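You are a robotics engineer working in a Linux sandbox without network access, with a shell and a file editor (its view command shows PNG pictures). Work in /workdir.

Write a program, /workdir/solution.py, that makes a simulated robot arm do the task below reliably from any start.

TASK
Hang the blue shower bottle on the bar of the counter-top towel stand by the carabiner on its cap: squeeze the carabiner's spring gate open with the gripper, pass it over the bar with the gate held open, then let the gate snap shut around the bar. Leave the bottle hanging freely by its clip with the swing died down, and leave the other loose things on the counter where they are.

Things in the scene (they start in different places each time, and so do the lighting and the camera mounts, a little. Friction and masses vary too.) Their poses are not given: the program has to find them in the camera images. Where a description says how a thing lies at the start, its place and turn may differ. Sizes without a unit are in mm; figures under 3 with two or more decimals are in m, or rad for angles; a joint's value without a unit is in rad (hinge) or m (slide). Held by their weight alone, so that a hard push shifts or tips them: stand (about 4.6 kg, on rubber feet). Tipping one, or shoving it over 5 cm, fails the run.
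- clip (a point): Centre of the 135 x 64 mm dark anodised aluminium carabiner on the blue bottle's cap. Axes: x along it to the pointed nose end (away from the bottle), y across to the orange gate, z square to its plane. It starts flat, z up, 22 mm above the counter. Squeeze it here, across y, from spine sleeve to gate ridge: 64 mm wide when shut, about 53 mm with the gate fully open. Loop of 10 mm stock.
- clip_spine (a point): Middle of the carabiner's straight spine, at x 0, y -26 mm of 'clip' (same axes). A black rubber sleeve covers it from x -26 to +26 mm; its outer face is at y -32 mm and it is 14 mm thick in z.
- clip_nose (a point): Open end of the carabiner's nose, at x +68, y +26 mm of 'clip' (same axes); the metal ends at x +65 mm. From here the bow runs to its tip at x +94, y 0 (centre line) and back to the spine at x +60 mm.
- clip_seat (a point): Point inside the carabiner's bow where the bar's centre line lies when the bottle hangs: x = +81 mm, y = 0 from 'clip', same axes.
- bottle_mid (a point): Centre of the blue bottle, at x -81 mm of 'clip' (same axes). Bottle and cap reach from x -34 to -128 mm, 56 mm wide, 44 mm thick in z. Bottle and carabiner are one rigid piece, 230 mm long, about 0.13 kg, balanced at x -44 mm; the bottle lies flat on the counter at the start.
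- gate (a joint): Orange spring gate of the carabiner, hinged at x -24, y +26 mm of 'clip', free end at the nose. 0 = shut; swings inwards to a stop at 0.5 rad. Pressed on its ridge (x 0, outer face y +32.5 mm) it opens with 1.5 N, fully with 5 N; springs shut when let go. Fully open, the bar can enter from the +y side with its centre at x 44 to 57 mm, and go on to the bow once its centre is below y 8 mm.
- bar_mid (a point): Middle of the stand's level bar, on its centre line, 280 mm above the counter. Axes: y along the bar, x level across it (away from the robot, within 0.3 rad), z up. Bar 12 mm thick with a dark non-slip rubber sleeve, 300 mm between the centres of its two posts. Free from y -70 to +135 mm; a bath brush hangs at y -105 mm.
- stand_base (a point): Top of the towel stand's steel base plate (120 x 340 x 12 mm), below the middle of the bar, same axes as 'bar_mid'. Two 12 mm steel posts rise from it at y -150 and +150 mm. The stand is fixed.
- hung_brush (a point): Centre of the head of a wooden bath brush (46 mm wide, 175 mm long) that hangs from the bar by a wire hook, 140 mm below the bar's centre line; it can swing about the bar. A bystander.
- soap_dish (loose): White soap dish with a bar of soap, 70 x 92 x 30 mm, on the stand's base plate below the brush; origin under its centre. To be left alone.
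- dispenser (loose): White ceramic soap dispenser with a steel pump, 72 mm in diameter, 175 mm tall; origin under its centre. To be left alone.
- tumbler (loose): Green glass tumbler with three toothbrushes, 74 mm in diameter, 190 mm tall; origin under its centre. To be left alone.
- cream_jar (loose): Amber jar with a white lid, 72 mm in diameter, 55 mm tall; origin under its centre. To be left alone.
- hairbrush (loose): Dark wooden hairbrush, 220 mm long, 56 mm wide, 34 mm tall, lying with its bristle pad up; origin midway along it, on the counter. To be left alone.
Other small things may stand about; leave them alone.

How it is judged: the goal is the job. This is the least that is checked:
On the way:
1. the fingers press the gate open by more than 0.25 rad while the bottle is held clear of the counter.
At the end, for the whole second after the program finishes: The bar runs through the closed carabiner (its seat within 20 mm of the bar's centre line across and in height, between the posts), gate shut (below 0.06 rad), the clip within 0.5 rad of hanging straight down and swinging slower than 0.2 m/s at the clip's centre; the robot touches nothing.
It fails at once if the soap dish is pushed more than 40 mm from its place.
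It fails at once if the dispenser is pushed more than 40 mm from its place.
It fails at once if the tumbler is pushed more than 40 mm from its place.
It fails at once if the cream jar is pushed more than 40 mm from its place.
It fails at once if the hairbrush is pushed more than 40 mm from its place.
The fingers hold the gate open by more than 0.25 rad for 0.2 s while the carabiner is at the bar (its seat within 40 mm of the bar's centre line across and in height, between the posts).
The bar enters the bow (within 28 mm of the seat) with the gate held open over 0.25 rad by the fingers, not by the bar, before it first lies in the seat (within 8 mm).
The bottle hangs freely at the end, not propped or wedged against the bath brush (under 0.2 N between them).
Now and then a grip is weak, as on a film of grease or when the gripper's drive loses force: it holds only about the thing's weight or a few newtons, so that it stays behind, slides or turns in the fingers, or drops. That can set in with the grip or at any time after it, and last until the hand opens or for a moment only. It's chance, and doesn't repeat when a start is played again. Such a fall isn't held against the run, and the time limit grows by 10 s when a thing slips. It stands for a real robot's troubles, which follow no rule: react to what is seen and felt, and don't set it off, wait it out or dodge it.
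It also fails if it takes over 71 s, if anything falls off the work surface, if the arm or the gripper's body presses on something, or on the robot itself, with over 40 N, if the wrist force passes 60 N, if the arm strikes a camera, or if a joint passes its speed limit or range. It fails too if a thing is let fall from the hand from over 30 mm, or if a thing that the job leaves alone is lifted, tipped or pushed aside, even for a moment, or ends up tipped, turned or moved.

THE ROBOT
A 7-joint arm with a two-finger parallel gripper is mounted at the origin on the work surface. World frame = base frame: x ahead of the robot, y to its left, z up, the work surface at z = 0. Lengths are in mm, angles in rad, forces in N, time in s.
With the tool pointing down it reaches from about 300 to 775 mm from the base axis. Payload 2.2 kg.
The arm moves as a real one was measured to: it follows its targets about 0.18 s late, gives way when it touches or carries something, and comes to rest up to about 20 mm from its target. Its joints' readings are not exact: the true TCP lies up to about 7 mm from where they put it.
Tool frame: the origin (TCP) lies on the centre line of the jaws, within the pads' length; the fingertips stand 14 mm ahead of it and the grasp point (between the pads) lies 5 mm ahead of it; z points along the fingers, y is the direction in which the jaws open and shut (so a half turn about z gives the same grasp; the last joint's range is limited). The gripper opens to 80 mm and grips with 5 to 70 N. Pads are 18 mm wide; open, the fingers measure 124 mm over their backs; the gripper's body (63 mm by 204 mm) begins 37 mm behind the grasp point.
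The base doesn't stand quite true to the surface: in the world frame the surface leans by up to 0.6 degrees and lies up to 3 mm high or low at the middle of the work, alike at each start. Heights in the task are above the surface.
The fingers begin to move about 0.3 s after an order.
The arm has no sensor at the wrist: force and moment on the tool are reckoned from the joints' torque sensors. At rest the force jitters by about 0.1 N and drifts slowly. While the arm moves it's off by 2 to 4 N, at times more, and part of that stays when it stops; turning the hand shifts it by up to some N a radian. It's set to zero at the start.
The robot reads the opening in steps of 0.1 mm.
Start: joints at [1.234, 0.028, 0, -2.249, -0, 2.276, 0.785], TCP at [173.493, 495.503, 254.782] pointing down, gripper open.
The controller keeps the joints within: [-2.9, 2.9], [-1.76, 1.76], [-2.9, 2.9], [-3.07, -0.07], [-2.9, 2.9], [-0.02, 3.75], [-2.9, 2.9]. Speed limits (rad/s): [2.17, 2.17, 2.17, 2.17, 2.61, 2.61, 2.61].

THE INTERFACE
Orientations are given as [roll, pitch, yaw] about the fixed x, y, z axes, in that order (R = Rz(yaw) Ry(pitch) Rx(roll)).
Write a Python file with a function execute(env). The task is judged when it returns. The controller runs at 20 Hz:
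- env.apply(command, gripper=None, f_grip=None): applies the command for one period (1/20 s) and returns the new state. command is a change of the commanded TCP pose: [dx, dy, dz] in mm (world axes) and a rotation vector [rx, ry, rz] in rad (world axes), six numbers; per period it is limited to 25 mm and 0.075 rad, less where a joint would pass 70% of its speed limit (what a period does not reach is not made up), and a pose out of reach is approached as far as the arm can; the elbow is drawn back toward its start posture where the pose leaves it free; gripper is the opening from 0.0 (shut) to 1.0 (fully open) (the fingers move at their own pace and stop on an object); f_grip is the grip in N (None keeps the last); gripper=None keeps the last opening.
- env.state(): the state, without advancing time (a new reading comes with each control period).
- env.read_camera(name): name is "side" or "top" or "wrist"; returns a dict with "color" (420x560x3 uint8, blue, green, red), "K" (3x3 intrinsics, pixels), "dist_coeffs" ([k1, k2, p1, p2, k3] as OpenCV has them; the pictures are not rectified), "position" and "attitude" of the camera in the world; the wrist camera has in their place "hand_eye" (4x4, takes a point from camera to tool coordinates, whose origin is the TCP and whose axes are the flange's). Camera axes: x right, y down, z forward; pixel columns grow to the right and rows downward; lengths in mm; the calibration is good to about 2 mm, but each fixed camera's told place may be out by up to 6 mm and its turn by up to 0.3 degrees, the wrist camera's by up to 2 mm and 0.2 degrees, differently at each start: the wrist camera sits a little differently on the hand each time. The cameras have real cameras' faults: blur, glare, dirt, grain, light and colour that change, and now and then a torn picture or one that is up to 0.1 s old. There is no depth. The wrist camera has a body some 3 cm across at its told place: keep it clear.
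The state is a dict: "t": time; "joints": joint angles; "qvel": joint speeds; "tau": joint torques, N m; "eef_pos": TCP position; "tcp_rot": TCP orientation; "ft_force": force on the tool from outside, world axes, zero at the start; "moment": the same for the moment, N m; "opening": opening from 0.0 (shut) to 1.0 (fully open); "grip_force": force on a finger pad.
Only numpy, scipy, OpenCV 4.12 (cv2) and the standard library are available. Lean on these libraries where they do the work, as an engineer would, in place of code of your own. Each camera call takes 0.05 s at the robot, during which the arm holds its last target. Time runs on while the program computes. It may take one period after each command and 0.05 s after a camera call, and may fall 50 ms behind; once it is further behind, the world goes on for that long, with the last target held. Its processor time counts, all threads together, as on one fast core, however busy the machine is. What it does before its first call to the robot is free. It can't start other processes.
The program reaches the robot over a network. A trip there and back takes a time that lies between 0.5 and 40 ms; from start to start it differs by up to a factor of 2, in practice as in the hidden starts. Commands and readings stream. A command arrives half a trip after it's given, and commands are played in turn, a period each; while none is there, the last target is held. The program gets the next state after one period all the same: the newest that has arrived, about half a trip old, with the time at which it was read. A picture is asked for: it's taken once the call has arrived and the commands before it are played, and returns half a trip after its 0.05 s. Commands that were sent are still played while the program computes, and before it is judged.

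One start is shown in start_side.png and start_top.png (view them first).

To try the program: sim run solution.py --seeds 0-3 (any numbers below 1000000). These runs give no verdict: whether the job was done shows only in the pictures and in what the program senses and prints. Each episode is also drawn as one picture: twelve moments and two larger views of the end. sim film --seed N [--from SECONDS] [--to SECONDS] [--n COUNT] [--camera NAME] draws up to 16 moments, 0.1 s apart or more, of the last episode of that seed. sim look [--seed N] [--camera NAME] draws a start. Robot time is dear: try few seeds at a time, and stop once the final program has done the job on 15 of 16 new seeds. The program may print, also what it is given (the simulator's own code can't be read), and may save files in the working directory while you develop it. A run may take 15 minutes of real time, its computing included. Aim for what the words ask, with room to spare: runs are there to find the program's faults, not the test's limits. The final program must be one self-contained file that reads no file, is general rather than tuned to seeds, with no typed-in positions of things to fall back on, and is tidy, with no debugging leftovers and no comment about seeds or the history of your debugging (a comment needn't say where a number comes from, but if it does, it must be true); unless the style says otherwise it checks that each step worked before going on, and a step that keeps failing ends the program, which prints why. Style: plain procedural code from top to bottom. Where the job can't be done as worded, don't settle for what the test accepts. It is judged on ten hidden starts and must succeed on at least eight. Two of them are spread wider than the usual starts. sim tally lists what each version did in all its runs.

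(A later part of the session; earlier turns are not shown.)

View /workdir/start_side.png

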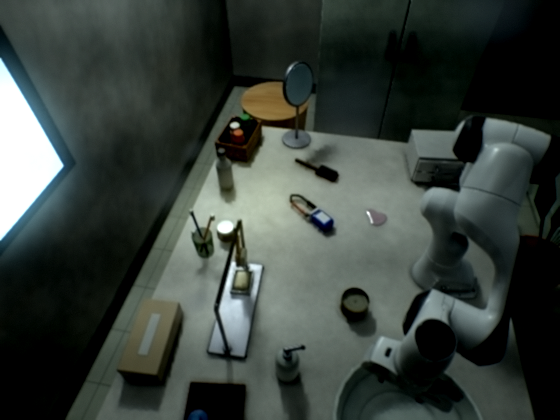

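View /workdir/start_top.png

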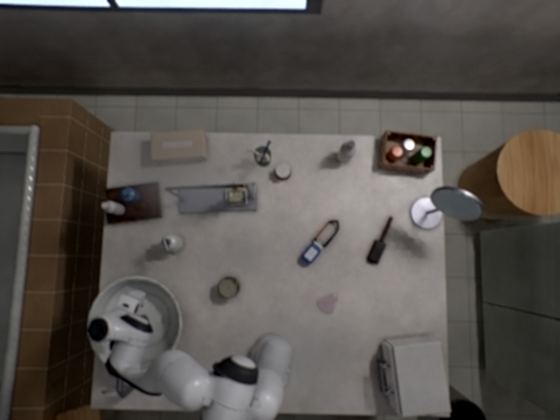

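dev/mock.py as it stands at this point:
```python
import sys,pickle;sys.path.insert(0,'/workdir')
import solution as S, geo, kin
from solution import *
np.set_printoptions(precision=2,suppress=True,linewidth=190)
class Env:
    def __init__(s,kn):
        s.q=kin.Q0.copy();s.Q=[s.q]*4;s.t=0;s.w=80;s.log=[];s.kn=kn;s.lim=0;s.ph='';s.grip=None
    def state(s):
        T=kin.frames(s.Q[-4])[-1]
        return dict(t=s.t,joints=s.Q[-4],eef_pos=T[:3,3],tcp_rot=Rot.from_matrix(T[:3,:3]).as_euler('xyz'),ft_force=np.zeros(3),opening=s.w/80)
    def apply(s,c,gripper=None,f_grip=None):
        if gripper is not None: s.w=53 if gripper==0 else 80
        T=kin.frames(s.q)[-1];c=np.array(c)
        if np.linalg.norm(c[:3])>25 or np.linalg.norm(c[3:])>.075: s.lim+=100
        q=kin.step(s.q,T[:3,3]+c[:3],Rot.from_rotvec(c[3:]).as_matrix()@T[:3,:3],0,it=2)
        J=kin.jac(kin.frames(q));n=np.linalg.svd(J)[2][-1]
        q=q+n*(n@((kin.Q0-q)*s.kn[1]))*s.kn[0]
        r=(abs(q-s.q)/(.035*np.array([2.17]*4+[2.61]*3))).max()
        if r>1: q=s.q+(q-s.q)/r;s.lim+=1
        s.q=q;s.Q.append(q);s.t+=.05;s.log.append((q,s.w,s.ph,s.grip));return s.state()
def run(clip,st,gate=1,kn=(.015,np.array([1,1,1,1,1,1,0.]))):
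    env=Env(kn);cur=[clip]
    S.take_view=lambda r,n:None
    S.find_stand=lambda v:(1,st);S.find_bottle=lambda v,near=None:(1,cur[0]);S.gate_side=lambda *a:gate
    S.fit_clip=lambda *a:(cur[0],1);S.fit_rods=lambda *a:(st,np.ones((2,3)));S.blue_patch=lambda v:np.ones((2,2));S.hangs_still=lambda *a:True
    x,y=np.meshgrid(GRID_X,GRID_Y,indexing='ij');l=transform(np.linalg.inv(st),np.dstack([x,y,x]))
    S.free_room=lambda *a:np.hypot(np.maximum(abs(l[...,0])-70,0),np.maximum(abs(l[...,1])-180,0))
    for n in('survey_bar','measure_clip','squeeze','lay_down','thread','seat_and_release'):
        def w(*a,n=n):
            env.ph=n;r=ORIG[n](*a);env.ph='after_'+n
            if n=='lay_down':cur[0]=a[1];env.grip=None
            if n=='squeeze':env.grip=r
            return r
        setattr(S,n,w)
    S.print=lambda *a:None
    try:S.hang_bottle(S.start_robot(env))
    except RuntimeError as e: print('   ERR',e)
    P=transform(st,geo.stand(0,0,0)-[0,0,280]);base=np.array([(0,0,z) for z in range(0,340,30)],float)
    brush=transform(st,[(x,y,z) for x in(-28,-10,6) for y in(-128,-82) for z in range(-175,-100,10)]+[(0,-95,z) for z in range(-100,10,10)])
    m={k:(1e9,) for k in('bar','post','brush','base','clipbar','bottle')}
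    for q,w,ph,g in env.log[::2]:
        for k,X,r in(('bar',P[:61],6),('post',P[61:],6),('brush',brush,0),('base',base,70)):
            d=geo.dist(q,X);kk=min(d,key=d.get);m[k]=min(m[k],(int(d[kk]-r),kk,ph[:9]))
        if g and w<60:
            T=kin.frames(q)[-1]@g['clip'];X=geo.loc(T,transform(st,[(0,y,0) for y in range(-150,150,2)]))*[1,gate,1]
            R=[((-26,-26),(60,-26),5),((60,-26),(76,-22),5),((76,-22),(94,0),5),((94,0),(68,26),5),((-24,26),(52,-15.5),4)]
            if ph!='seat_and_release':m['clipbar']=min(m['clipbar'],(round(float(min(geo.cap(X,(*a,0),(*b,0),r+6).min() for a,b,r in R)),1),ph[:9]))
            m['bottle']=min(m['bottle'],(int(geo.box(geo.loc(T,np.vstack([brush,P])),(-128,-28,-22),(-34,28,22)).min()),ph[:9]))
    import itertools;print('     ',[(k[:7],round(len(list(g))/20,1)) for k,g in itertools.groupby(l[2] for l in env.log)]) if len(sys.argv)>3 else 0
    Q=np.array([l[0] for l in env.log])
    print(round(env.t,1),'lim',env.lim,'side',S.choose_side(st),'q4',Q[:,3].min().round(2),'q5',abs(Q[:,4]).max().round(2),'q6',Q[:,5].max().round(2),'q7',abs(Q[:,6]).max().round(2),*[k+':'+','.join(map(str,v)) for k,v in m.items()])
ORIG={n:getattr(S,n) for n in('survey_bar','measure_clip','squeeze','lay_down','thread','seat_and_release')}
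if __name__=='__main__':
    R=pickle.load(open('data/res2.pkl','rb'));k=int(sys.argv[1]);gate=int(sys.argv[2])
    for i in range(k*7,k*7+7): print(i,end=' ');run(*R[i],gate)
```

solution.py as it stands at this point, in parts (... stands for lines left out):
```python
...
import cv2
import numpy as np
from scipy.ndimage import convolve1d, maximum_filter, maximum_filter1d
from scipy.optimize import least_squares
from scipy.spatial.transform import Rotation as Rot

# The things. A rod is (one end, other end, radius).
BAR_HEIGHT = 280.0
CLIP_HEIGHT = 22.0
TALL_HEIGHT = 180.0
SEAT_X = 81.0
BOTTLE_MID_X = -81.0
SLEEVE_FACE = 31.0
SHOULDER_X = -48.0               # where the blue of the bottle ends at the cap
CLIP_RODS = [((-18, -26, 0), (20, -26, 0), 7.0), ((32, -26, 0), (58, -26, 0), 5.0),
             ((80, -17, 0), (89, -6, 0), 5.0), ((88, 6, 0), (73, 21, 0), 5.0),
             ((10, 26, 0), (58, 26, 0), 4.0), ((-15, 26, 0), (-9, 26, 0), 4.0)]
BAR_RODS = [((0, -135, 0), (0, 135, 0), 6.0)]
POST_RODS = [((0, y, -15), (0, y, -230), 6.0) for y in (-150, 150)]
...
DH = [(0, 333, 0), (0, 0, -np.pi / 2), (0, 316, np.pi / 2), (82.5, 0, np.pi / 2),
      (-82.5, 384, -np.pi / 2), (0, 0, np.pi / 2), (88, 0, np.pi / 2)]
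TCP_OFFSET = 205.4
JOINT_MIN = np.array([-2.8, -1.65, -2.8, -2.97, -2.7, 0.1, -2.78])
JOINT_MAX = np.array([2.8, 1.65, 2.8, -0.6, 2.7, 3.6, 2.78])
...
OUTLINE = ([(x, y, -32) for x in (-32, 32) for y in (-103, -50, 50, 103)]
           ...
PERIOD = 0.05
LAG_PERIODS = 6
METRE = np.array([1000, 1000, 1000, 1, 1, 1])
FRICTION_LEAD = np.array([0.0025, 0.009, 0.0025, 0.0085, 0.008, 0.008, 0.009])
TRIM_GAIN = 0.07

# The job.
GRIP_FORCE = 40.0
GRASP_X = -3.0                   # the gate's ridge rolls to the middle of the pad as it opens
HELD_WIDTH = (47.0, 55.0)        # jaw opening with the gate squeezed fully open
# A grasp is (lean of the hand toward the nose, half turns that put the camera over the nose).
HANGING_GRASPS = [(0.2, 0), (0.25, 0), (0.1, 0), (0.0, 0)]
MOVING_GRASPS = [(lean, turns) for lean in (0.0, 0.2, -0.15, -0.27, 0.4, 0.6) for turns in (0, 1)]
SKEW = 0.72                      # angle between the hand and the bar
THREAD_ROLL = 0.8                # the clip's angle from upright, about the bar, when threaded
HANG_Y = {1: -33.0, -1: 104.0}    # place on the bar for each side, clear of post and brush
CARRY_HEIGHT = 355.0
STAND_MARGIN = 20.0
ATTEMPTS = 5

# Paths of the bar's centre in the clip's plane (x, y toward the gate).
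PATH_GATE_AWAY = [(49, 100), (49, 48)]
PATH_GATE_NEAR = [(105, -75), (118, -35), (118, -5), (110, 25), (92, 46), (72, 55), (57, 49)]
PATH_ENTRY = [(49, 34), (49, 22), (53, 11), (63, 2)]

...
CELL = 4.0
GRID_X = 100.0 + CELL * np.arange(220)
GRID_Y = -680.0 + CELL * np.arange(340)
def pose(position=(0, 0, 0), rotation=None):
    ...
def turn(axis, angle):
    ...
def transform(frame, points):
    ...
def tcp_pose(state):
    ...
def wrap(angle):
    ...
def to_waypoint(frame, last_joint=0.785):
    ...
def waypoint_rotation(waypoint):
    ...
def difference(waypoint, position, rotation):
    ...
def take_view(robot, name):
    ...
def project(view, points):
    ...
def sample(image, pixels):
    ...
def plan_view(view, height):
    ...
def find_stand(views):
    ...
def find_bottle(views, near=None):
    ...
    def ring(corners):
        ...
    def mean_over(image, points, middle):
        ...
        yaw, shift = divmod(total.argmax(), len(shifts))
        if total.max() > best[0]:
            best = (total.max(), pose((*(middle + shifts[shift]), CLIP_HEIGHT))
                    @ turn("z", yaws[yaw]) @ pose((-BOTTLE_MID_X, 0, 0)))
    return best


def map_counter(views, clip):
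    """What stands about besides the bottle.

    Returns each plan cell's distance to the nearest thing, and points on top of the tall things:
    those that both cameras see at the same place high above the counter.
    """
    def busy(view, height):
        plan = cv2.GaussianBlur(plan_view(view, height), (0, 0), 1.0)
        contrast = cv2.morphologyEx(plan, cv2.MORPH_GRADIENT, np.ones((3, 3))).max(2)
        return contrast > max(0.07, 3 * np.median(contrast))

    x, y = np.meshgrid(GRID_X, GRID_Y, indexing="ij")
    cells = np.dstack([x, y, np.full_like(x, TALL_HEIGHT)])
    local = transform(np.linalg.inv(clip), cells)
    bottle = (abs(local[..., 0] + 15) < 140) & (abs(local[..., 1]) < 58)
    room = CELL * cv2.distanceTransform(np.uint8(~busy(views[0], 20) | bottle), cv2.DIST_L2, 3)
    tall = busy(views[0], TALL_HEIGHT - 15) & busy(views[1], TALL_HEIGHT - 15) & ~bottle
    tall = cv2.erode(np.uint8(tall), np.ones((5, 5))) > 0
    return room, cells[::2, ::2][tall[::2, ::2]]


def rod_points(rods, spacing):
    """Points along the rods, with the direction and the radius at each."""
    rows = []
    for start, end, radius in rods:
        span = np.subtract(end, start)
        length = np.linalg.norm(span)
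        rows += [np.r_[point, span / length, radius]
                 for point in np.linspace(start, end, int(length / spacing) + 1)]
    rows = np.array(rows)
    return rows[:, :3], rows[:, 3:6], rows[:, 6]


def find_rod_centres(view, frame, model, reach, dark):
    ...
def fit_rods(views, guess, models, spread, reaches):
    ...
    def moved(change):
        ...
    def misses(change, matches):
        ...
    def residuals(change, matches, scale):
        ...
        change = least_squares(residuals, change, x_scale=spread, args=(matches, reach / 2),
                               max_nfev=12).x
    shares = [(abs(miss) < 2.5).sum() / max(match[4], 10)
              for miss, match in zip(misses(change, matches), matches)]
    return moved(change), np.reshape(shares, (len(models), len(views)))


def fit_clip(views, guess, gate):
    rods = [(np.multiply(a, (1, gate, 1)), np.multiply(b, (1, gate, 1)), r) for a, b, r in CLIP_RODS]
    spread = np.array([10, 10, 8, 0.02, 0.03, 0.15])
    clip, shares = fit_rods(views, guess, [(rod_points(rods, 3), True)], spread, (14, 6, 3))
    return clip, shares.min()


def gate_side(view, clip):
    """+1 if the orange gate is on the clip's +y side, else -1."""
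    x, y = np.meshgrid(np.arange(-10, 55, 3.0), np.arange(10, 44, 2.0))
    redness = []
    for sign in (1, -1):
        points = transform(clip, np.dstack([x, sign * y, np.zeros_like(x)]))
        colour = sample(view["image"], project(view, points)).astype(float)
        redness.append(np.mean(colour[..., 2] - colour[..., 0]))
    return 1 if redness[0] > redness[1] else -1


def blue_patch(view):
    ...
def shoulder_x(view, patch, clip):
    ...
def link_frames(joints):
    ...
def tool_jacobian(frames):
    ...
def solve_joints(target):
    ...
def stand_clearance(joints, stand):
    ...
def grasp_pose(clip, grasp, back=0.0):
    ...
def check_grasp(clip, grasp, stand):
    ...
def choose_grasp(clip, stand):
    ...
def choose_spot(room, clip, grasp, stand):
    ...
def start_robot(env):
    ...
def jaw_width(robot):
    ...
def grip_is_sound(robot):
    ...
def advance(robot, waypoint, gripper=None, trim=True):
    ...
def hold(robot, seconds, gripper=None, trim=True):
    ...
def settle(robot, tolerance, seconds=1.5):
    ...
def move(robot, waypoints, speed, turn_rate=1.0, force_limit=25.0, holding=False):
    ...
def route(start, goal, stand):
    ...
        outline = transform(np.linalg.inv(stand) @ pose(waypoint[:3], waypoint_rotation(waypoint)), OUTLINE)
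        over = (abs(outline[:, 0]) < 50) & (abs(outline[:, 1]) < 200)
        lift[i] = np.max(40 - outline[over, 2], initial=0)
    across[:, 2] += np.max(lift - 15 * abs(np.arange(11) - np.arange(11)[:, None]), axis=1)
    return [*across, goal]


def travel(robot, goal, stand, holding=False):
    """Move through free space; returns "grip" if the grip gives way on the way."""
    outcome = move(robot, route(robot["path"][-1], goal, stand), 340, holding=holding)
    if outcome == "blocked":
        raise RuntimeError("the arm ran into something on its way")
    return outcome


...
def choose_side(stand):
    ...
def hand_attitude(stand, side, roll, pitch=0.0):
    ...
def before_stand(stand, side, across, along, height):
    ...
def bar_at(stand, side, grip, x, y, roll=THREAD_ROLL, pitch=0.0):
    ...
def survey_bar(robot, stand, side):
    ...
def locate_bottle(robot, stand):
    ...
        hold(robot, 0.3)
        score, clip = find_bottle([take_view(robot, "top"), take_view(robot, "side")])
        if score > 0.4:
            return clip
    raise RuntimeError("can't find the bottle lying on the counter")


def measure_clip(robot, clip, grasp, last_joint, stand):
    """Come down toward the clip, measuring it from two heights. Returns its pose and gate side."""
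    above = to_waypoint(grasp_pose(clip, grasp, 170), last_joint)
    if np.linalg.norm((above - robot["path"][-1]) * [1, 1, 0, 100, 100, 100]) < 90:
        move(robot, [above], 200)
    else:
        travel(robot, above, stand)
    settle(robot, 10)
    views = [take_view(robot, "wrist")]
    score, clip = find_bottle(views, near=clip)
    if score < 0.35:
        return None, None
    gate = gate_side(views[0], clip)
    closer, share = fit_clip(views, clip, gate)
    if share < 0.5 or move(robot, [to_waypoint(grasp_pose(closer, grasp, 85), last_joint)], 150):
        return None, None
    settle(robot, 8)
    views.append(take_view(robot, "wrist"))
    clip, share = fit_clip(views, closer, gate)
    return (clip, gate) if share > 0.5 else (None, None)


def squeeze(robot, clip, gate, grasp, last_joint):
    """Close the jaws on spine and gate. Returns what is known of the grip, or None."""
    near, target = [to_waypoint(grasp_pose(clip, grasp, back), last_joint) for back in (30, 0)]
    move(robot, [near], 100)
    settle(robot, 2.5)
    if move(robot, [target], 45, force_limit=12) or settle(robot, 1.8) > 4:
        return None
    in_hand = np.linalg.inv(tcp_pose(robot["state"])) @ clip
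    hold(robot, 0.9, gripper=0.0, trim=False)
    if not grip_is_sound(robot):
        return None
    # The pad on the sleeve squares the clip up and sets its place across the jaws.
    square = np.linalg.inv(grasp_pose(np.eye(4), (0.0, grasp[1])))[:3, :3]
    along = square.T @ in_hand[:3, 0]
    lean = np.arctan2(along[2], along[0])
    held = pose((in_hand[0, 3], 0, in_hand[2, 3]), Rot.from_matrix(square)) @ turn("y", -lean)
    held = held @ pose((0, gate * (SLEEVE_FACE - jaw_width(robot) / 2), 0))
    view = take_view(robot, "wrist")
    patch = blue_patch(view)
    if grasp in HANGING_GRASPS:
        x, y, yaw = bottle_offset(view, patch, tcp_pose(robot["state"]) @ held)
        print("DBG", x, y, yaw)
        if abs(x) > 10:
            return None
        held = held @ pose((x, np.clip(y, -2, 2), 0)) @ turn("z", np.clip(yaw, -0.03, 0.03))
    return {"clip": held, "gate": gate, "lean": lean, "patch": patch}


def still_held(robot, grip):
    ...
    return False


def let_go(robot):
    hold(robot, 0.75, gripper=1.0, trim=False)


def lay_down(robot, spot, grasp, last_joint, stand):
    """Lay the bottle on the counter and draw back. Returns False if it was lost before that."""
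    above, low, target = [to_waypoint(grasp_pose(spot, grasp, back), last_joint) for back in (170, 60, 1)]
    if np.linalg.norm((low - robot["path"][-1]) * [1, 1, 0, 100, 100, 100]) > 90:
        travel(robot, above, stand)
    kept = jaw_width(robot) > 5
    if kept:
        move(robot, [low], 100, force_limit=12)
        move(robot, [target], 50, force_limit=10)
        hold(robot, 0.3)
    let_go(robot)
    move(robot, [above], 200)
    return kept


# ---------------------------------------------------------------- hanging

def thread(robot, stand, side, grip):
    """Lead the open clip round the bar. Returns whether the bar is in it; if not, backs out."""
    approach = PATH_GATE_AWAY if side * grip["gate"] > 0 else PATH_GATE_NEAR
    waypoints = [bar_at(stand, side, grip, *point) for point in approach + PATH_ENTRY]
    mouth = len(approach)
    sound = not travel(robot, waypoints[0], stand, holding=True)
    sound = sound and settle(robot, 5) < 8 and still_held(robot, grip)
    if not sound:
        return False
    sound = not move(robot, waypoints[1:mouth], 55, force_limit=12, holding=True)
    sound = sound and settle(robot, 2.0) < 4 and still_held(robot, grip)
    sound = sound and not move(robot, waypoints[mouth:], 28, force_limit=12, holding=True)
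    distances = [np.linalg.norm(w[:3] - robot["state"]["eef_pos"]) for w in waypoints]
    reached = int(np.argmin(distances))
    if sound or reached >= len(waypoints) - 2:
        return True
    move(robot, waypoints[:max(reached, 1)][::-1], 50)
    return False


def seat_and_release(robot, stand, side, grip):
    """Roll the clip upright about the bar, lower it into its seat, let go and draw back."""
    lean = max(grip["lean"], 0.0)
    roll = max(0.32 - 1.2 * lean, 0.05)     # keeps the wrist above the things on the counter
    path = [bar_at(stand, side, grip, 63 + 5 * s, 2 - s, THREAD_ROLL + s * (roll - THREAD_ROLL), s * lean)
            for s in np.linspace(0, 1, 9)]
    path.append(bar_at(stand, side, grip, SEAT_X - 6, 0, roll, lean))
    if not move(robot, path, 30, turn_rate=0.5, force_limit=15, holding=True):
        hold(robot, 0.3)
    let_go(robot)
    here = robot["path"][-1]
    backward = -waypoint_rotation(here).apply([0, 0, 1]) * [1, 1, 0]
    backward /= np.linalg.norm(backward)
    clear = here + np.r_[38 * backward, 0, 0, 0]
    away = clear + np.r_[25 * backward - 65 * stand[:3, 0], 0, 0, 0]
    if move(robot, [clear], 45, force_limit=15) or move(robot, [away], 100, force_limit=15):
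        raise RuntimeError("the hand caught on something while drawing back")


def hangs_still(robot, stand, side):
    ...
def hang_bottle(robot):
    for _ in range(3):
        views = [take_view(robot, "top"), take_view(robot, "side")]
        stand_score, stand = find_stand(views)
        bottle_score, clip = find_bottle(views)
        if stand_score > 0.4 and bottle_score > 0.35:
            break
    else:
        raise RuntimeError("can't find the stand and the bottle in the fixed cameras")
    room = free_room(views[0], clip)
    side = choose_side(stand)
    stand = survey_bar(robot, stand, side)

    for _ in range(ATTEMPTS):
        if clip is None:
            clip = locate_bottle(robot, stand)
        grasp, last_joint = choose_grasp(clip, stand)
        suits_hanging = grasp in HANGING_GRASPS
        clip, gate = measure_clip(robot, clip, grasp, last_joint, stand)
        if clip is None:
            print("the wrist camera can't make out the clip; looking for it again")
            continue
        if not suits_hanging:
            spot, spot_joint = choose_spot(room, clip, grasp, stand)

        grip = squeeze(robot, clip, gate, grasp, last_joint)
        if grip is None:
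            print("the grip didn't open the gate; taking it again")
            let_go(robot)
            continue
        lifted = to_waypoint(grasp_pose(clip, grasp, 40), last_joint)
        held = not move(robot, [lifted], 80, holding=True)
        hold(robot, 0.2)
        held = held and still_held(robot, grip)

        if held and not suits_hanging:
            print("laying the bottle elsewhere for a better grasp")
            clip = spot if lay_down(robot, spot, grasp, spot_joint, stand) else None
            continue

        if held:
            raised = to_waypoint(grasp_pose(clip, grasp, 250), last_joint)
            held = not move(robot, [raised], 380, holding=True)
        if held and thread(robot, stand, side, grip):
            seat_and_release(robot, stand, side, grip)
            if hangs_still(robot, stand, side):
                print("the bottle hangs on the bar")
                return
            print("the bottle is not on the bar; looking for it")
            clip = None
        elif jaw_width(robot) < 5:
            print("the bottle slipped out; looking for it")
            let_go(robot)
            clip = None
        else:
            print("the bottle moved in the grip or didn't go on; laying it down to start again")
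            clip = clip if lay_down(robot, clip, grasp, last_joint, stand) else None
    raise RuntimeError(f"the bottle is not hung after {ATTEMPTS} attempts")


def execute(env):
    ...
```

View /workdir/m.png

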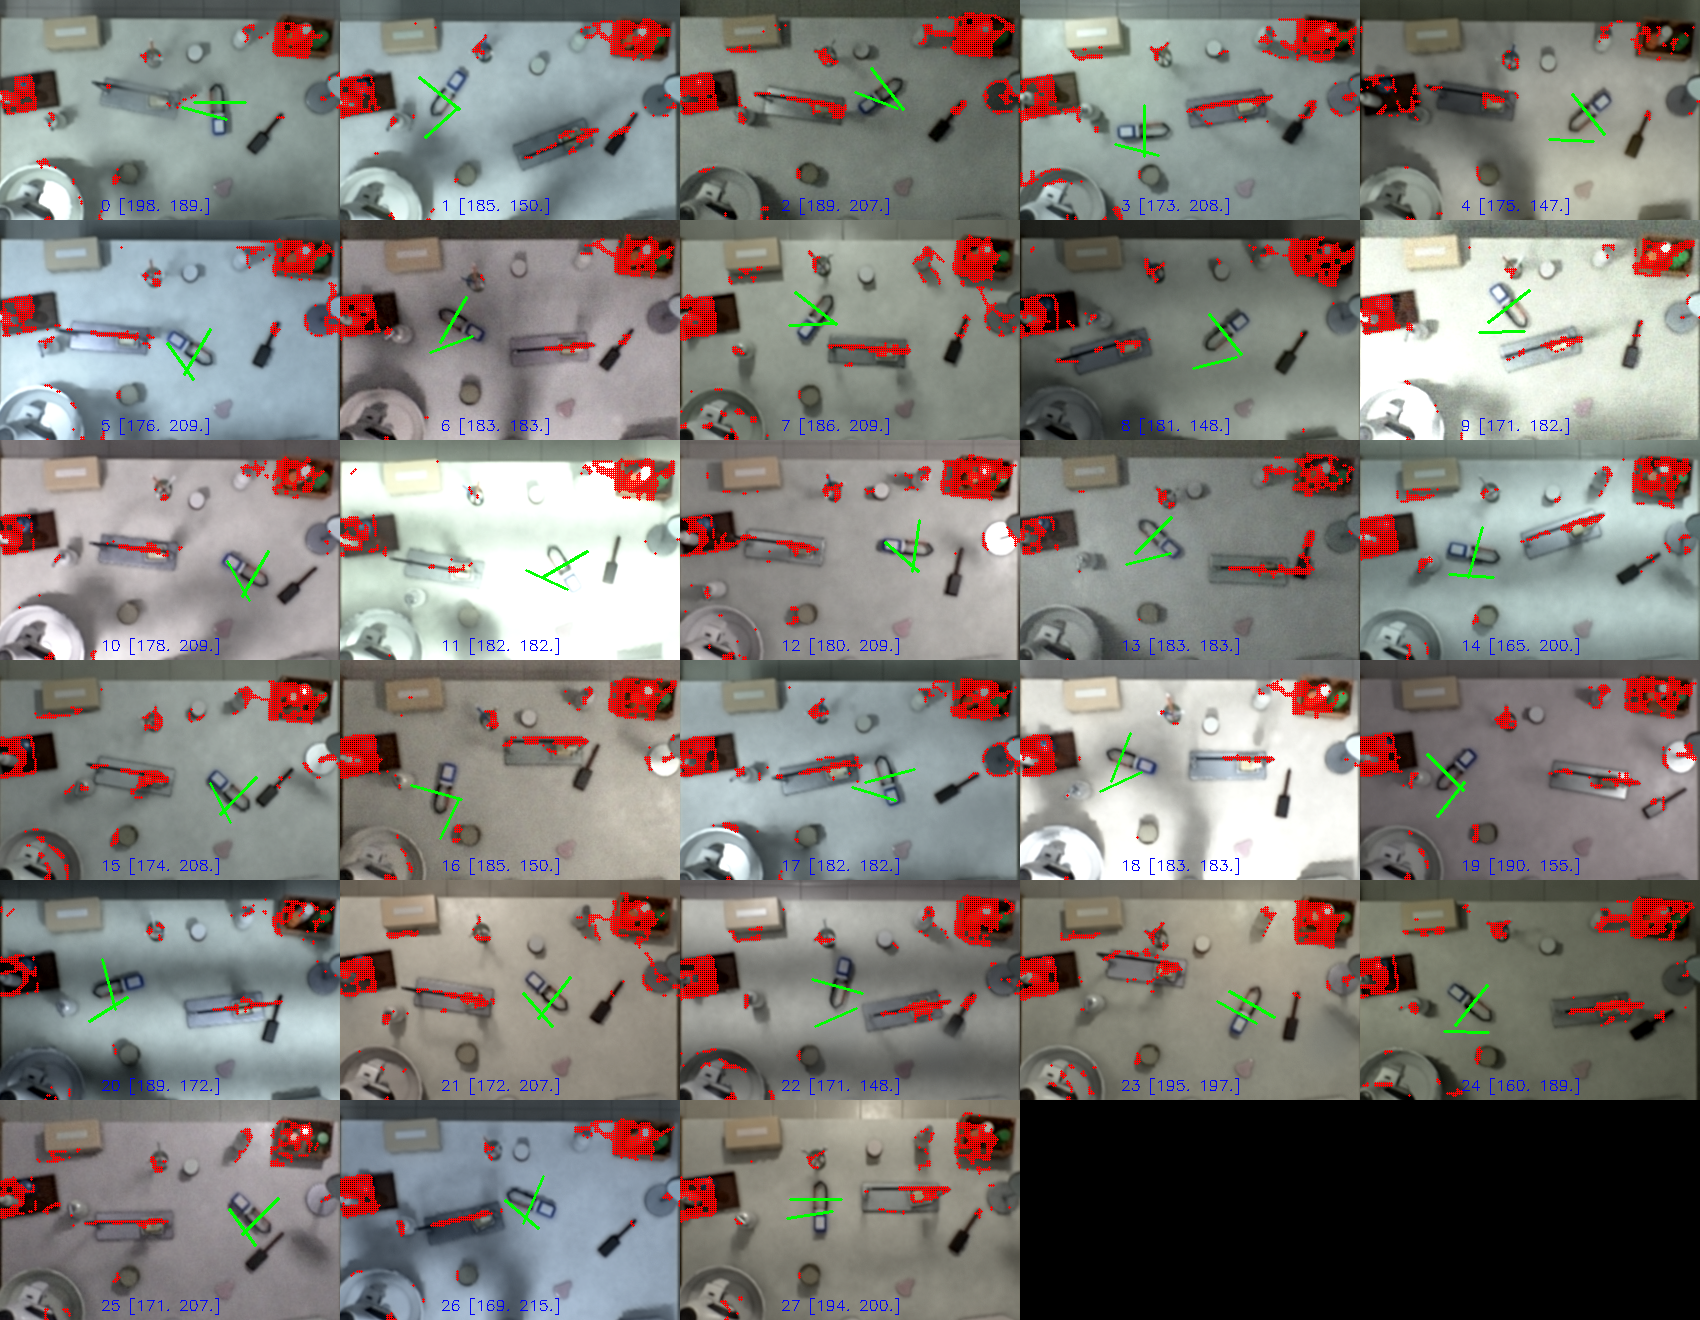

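```bash
cd /workdir; python3 - <<'E'
s=open('solution.py').read()
def rep(a,b):
    global s
    assert a in s,a
    s=s.replace(a,b)
def between(a,b,new):
    global s
    i=s.index(a);j=s.index(b,i);s=s[:i]+new+s[j:]
rep("TALL_HEIGHT = 180.0\n","")
between("def map_counter","def rod_points",'''def free_room(top_view, clip):
    """Distance from each cell of the plan view to the nearest thing other than the bottle."""
    plan = cv2.GaussianBlur(plan_view(top_view, 20), (0, 0), 1.0)
    contrast = cv2.morphologyEx(plan, cv2.MORPH_GRADIENT, np.ones((3, 3))).max(2)
    x, y = np.meshgrid(GRID_X, GRID_Y, indexing="ij")
    local = transform(np.linalg.inv(clip), np.dstack([x, y, np.zeros_like(x)]))
    bottle = (abs(local[..., 0] + 15) < 140) & (abs(local[..., 1]) < 58)
    free = (contrast < max(0.07, 3 * np.median(contrast))) | bottle
    return CELL * cv2.distanceTransform(free.astype(np.uint8), cv2.DIST_L2, 3)


''')
between("def fit_clip","def gate_side",'''def fit_clip(view, guess, gate):
    """The clip's pose in a wrist picture, or None if its outline isn't there."""
    rods = [(np.multiply(a, (1, gate, 1)), np.multiply(b, (1, gate, 1)), r) for a, b, r in CLIP_RODS]
    spread = np.array([10, 10, 10, 0.02, 0.03, 0.15])
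    clip, shares = fit_rods([view], guess, [(rod_points(rods, 3), True)], spread, (14, 6, 3))
    return clip if shares[0, 0] > 0.6 else None


''')
between("def route","def travel",'''def raised(waypoint, height):
    """The waypoint drawn back along the fingers to a height, if they point down and it is lower."""
    fingers = waypoint_rotation(waypoint).apply([0, 0, 1])
    if fingers[2] > -0.7 or waypoint[2] >= height:
        return waypoint
    return waypoint + np.r_[fingers * (height - waypoint[2]) / fingers[2], 0, 0, 0]


def route(start, goal, stand):
    """Waypoints from start to goal: up, across on the robot's side of the stand, and down."""
    if np.linalg.norm((raised(start, 200) - raised(goal, 200)) * [1, 1, 0, 150, 150, 150]) < 50:
        return [goal]
    first, last = raised(start, CARRY_HEIGHT), raised(goal, CARRY_HEIGHT)
    shares = np.linspace(0, 1, 11)
    bearing = np.linspace(np.arctan2(first[1], first[0]), np.arctan2(last[1], last[0]), 11)
    radius = np.linspace(np.hypot(*first[:2]), np.hypot(*last[:2]), 11)
    inward = np.clip(radius - max(np.hypot(*stand[:2, 3]) - 130, 400), 0, radius * np.ptp(bearing) / 4)
    radius -= inward * np.sin(np.pi * shares)
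    across = np.linspace(first, last, 11)
    across[:, 0], across[:, 1] = radius * np.cos(bearing), radius * np.sin(bearing)
    across[:, 2] = np.linspace(max(first[2], CARRY_HEIGHT), max(last[2], CARRY_HEIGHT), 11)
    lift = []
    for waypoint in across:
        tool = pose(waypoint[:3], waypoint_rotation(waypoint))
        outline = transform(np.linalg.inv(stand) @ tool, OUTLINE)
        over_bar = (abs(outline[:, 0]) < 50) & (abs(outline[:, 1]) < 200)
        lift.append(np.max(40 - outline[over_bar, 2], initial=0))
    across[:, 2] += np.max(lift - 150 * abs(shares - shares[:, None]), axis=1)
    return [*across, goal]


''')
between("def measure_clip","def squeeze",'''def measure_clip(robot, clip, grasp, last_joint, stand):
    """Come down toward the clip, measuring it at two heights. Returns its pose and gate side."""
    travel(robot, to_waypoint(grasp_pose(clip, grasp, 170), last_joint), stand)
    settle(robot, 15)
    view = take_view(robot, "wrist")
    score, clip = find_bottle([view], near=clip)
    gate = gate_side(view, clip)
    clip = fit_clip(view, clip, gate) if score > 0.3 else None
    if clip is None or move(robot, [to_waypoint(grasp_pose(clip, grasp, 85), last_joint)], 170):
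        return None, gate
    settle(robot, 8)
    for _ in range(2):
        closer = fit_clip(take_view(robot, "wrist"), clip, gate)
        if closer is not None:
            break
    return closer, gate


''')
rep('''    move(robot, [near], 100)
    settle(robot, 2.5)
    if move(robot, [target], 45, force_limit=12) or settle(robot, 1.8) > 4:
        return None
''','''    if move(robot, [near], 90, force_limit=12) or settle(robot, 3.5) > 5:
        return None
    if move(robot, [target], 45, force_limit=12) or settle(robot, 2.0) > 4:
        return None
''')
between('''        x, y, yaw = bottle_offset''','''    return {"clip": held''','''        shift = shoulder_x(view, patch, tcp_pose(robot["state"]) @ held) - SHOULDER_X
        if abs(shift) > 12:
            return None
        held = held @ pose((shift, 0, 0))
''')
between("def lay_down","# ---------------------------------------------------------------- hanging",'''def lay_down(robot, spot, grasp, last_joint, stand, slow_from):
    """Lay the bottle on the counter, going slowly over the last slow_from mm, and let go.

    Returns its rough pose, or None if it was lost on the way.
    """
    above, target = [to_waypoint(grasp_pose(spot, grasp, back), last_joint) for back in (slow_from, 1)]
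    if robot["path"][-1][2] > above[2] or np.linalg.norm(robot["path"][-1][:2] - above[:2]) > 50 \\
            or abs(robot["path"][-1][3] - above[3]) > 0.2:
        travel(robot, above, stand)
    kept = jaw_width(robot) > EMPTY_WIDTH
    if kept:
        move(robot, [raised(target, target[2] + 20)], 90, force_limit=12)
        move(robot, [target], 45, force_limit=10)
        hold(robot, 0.2)
    let_go(robot)
    return spot if kept else None


''')
rep("GRASP_X = -3.0","EMPTY_WIDTH = 4.0\nGRASP_X = -3.0")
rep("if sound or reached >= len(waypoints) - 2:","if sound or reached == len(waypoints) - 1:")
rep('''    if not move(robot, path, 30, turn_rate=0.5, force_limit=15, holding=True):
        hold(robot, 0.3)
''','''    move(robot, path, 30, turn_rate=0.5, force_limit=15)
    hold(robot, 0.2)
''')
between('''        lifted = to_waypoint''','''    raise RuntimeError(f"the bottle is not hung''','''        lifted = to_waypoint(grasp_pose(clip, grasp, 40), last_joint)
        held = not move(robot, [lifted], 80, holding=True)
        hold(robot, 0.2)
        held = held and still_held(robot, grip)

        if held and not suits_hanging:
            print("laying the bottle elsewhere for a better grasp")
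            clip = lay_down(robot, spot, grasp, spot_joint, stand, 50)
        elif held and thread(robot, stand, side, grip):
            seat_and_release(robot, stand, side, grip)
            if hangs_still(robot, stand, side):
                print("the bottle hangs on the bar")
                return
            print("the bottle is not on the bar; looking for it")
            clip = None
        else:
            hold(robot, 0.6)
            if jaw_width(robot) > EMPTY_WIDTH:
                print("the bottle moved in the grip or didn't go on; laying it down to start again")
                clip = lay_down(robot, clip, grasp, last_joint, stand, 170)
            else:
                print("the bottle slipped out; looking for it")
                let_go(robot)
                clip = clip if robot["state"]["eef_pos"][2] < 100 else None
''')
rep("ATTEMPTS = 5","ATTEMPTS = 6")
open('solution.py','w').write(s)
E
sed -i "s/S.fit_clip=lambda \*a:(cur\[0\],1)/S.fit_clip=lambda *a:cur[0];S.shoulder_x=lambda *a:-49/" dev/mock.py; cd dev
for k in 0 1 2 3; do OMP_NUM_THREADS=1 python3 mock.py $k 1 $([ $k = 0 ] && echo v) > o$k.txt 2>&1 & done; wait; cat o[0-3].txt
```

```text
0       [('survey_', 7.0), ('measure', 5.8), ('squeeze', 4.8), ('after_s', 0.9), ('thread', 7.3), ('seat_an', 4.9)]
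30.8 lim 8 side 1 q4 -2.25 q5 1.25 q6 2.33 q7 2.9 bar:7,hand,thread post:13,l5,after_squ brush:26,fing,seat_and_ base:245,l5,seat_and_ clipbar:1.9,thread bottle:11,seat_and_
1       [('survey_', 8.1), ('measure', 6.2), ('squeeze', 4.2), ('after_s', 0.9), ('thread', 10.7), ('seat_an', 4.8)]
35.0 lim 0 side -1 q4 -2.73 q5 0.59 q6 2.63 q7 2.69 bar:11,l7,thread post:13,fing,thread brush:17,hand,seat_and_ base:127,hand,thread clipbar:4.7,thread bottle:18,seat_and_
2       [('survey_', 7.2), ('measure', 5.7), ('squeeze', 4.8), ('after_s', 0.9), ('thread', 7.8), ('seat_an', 4.9)]
31.2 lim 0 side 1 q4 -2.27 q5 1.23 q6 2.27 q7 2.01 bar:7,hand,thread post:17,hand,seat_and_ brush:26,fing,seat_and_ base:247,l5,thread clipbar:1.8,thread bottle:11,seat_and_
3       [('survey_', 8.3), ('measure', 7.7), ('squeeze', 4.2), ('after_s', 0.9), ('thread', 11.8), ('seat_an', 4.8)]
37.7 lim 0 side -1 q4 -2.57 q5 1.63 q6 2.76 q7 2.67 bar:10,hand,seat_and_ post:13,fing,thread brush:20,hand,seat_and_ base:196,l5,survey_ba clipbar:4.0,thread bottle:18,seat_and_
4       [('survey_', 7.2), ('measure', 7.0), ('squeeze', 4.2), ('after_s', 0.9), ('thread', 8.8), ('seat_an', 4.9)]
33.0 lim 0 side 1 q4 -2.34 q5 1.12 q6 2.92 q7 1.56 bar:6,hand,thread post:17,hand,seat_and_ brush:26,fing,seat_and_ base:236,l5,measure_c clipbar:2.1,thread bottle:11,seat_and_
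5       [('survey_', 6.8), ('measure', 6.1), ('squeeze', 4.2), ('after_s', 0.9), ('thread', 7.8), ('seat_an', 4.9)]
30.8 lim 6 side 1 q4 -2.56 q5 1.19 q6 2.7 q7 1.41 bar:7,hand,thread post:17,hand,seat_and_ brush:25,fing,seat_and_ base:197,l5,measure_c clipbar:1.9,thread bottle:10,seat_and_
6       [('survey_', 8.1), ('measure', 7.0), ('squeeze', 4.2), ('after_s', 0.9), ('lay_dow', 5.2), ('measure', 7.5), ('squeeze', 5.0), ('after_s', 0.9), ('thread', 12.7), ('seat_an', 4.8)]
56.2 lim 0 side -1 q4 -2.8 q5 1.57 q6 2.58 q7 2.64 bar:11,hand,seat_and_ post:14,fing,thread brush:19,hand,seat_and_ base:150,l5,thread clipbar:2.9,thread bottle:17,seat_and_
7 40.3 lim 0 side -1 q4 -3.0 q5 1.86 q6 2.89 q7 2.9 bar:-23,l5,squeeze post:-16,l5,squeeze brush:17,hand,seat_and_ base:103,l6,thread clipbar:2.2,thread bottle:18,seat_and_
8 33.2 lim 0 side 1 q4 -2.48 q5 1.41 q6 2.98 q7 1.8 bar:5,hand,thread post:17,hand,seat_and_ brush:27,fing,seat_and_ base:195,l5,thread clipbar:1.7,thread bottle:10,seat_and_
9 35.3 lim 0 side -1 q4 -2.9 q5 1.57 q6 2.64 q7 2.65 bar:14,hand,thread post:19,fing,thread brush:11,hand,seat_and_ base:130,l5,thread clipbar:4.0,thread bottle:26,seat_and_
10 30.3 lim 2 side 1 q4 -2.6 q5 1.38 q6 2.47 q7 0.86 bar:7,hand,thread post:17,hand,seat_and_ brush:26,fing,seat_and_ base:159,l5,thread clipbar:1.7,thread bottle:10,seat_and_
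11 50.6 lim 0 side 1 q4 -2.39 q5 1.03 q6 2.89 q7 2.33 bar:6,hand,thread post:17,hand,seat_and_ brush:26,fing,seat_and_ base:223,l5,thread clipbar:2.2,thread bottle:11,seat_and_
12 31.8 lim 3 side 1 q4 -2.28 q5 1.09 q6 2.38 q7 1.61 bar:8,hand,thread post:17,hand,seat_and_ brush:26,fing,seat_and_ base:246,l5,thread clipbar:1.9,thread bottle:11,seat_and_
13 56.8 lim 0 side -1 q4 -2.71 q5 1.56 q6 2.58 q7 2.64 bar:11,hand,seat_and_ post:13,fing,thread brush:19,hand,seat_and_ base:168,l5,thread clipbar:3.8,thread bottle:18,seat_and_
14 36.9 lim 0 side -1 q4 -2.37 q5 1.51 q6 2.78 q7 2.34 bar:11,hand,seat_and_ post:14,fing,thread brush:19,hand,seat_and_ base:232,l5,survey_ba clipbar:2.4,thread bottle:18,seat_and_
15 30.6 lim 0 side 1 q4 -2.52 q5 1.28 q6 2.68 q7 0.79 bar:6,hand,thread post:18,hand,seat_and_ brush:26,fing,seat_and_ base:181,l5,measure_c clipbar:2.0,thread bottle:10,seat_and_
16 34.9 lim 3 side -1 q4 -2.5 q5 1.3 q6 2.95 q7 2.81 bar:10,hand,seat_and_ post:13,fing,thread brush:17,hand,seat_and_ base:208,l5,thread clipbar:3.6,thread bottle:17,seat_and_
17 49.1 lim 1 side 1 q4 -2.7 q5 1.82 q6 2.69 q7 2.32 bar:7,hand,thread post:8,l5,squeeze brush:26,fing,seat_and_ base:116,l5,seat_and_ clipbar:1.5,thread bottle:11,seat_and_
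18 57.1 lim 0 side -1 q4 -2.59 q5 1.79 q6 2.52 q7 2.64 bar:11,hand,seat_and_ post:13,fing,thread brush:19,hand,seat_and_ base:192,l5,survey_ba clipbar:3.8,thread bottle:18,seat_and_
19 35.6 lim 0 side -1 q4 -2.74 q5 0.61 q6 2.94 q7 2.9 bar:11,hand,seat_and_ post:13,fing,thread brush:18,hand,seat_and_ base:161,l5,thread clipbar:3.4,thread bottle:17,seat_and_
20 34.6 lim 0 side -1 q4 -2.67 q5 0.58 q6 2.59 q7 2.76 bar:14,l7,thread post:19,fing,thread brush:10,hand,seat_and_ base:175,l5,thread clipbar:4.1,thread bottle:25,seat_and_
21 31.0 lim 5 side 1 q4 -2.43 q5 1.14 q6 2.64 q7 0.79 bar:6,hand,thread post:17,hand,seat_and_ brush:26,fing,seat_and_ base:209,l5,thread clipbar:2.1,thread bottle:11,seat_and_
22 34.8 lim 0 side -1 q4 -2.65 q5 0.69 q6 2.99 q7 2.59 bar:10,hand,seat_and_ post:12,fing,thread brush:19,hand,seat_and_ base:181,l5,survey_ba clipbar:3.8,thread bottle:18,seat_and_
23 30.0 lim 0 side 1 q4 -2.25 q5 1.16 q6 2.4 q7 2.66 bar:9,hand,thread post:18,hand,seat_and_ brush:26,fing,seat_and_ base:250,l5,survey_ba clipbar:2.2,thread bottle:11,seat_and_
24 36.7 lim 0 side -1 q4 -2.65 q5 1.43 q6 2.95 q7 2.67 bar:11,hand,seat_and_ post:13,fing,thread brush:19,hand,seat_and_ base:181,l5,survey_ba clipbar:3.8,thread bottle:18,seat_and_
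25 31.0 lim 7 side 1 q4 -2.66 q5 1.48 q6 2.4 q7 0.81 bar:6,hand,thread post:17,hand,seat_and_ brush:26,fing,seat_and_ base:142,l5,thread clipbar:1.6,thread bottle:10,seat_and_
26 49.8 lim 0 side 1 q4 -2.67 q5 1.68 q6 2.83 q7 2.41 bar:6,hand,thread post:16,hand,seat_and_ brush:26,fing,seat_and_ base:128,l5,seat_and_ clipbar:1.4,thread bottle:10,seat_and_
27 41.2 lim 2 side -1 q4 -2.47 q5 1.73 q6 2.5 q7 2.46 bar:11,hand,seat_and_ post:13,fing,thread brush:19,hand,seat_and_ base:215,l5,survey_ba clipbar:3.4,thread bottle:18,seat_and_
```

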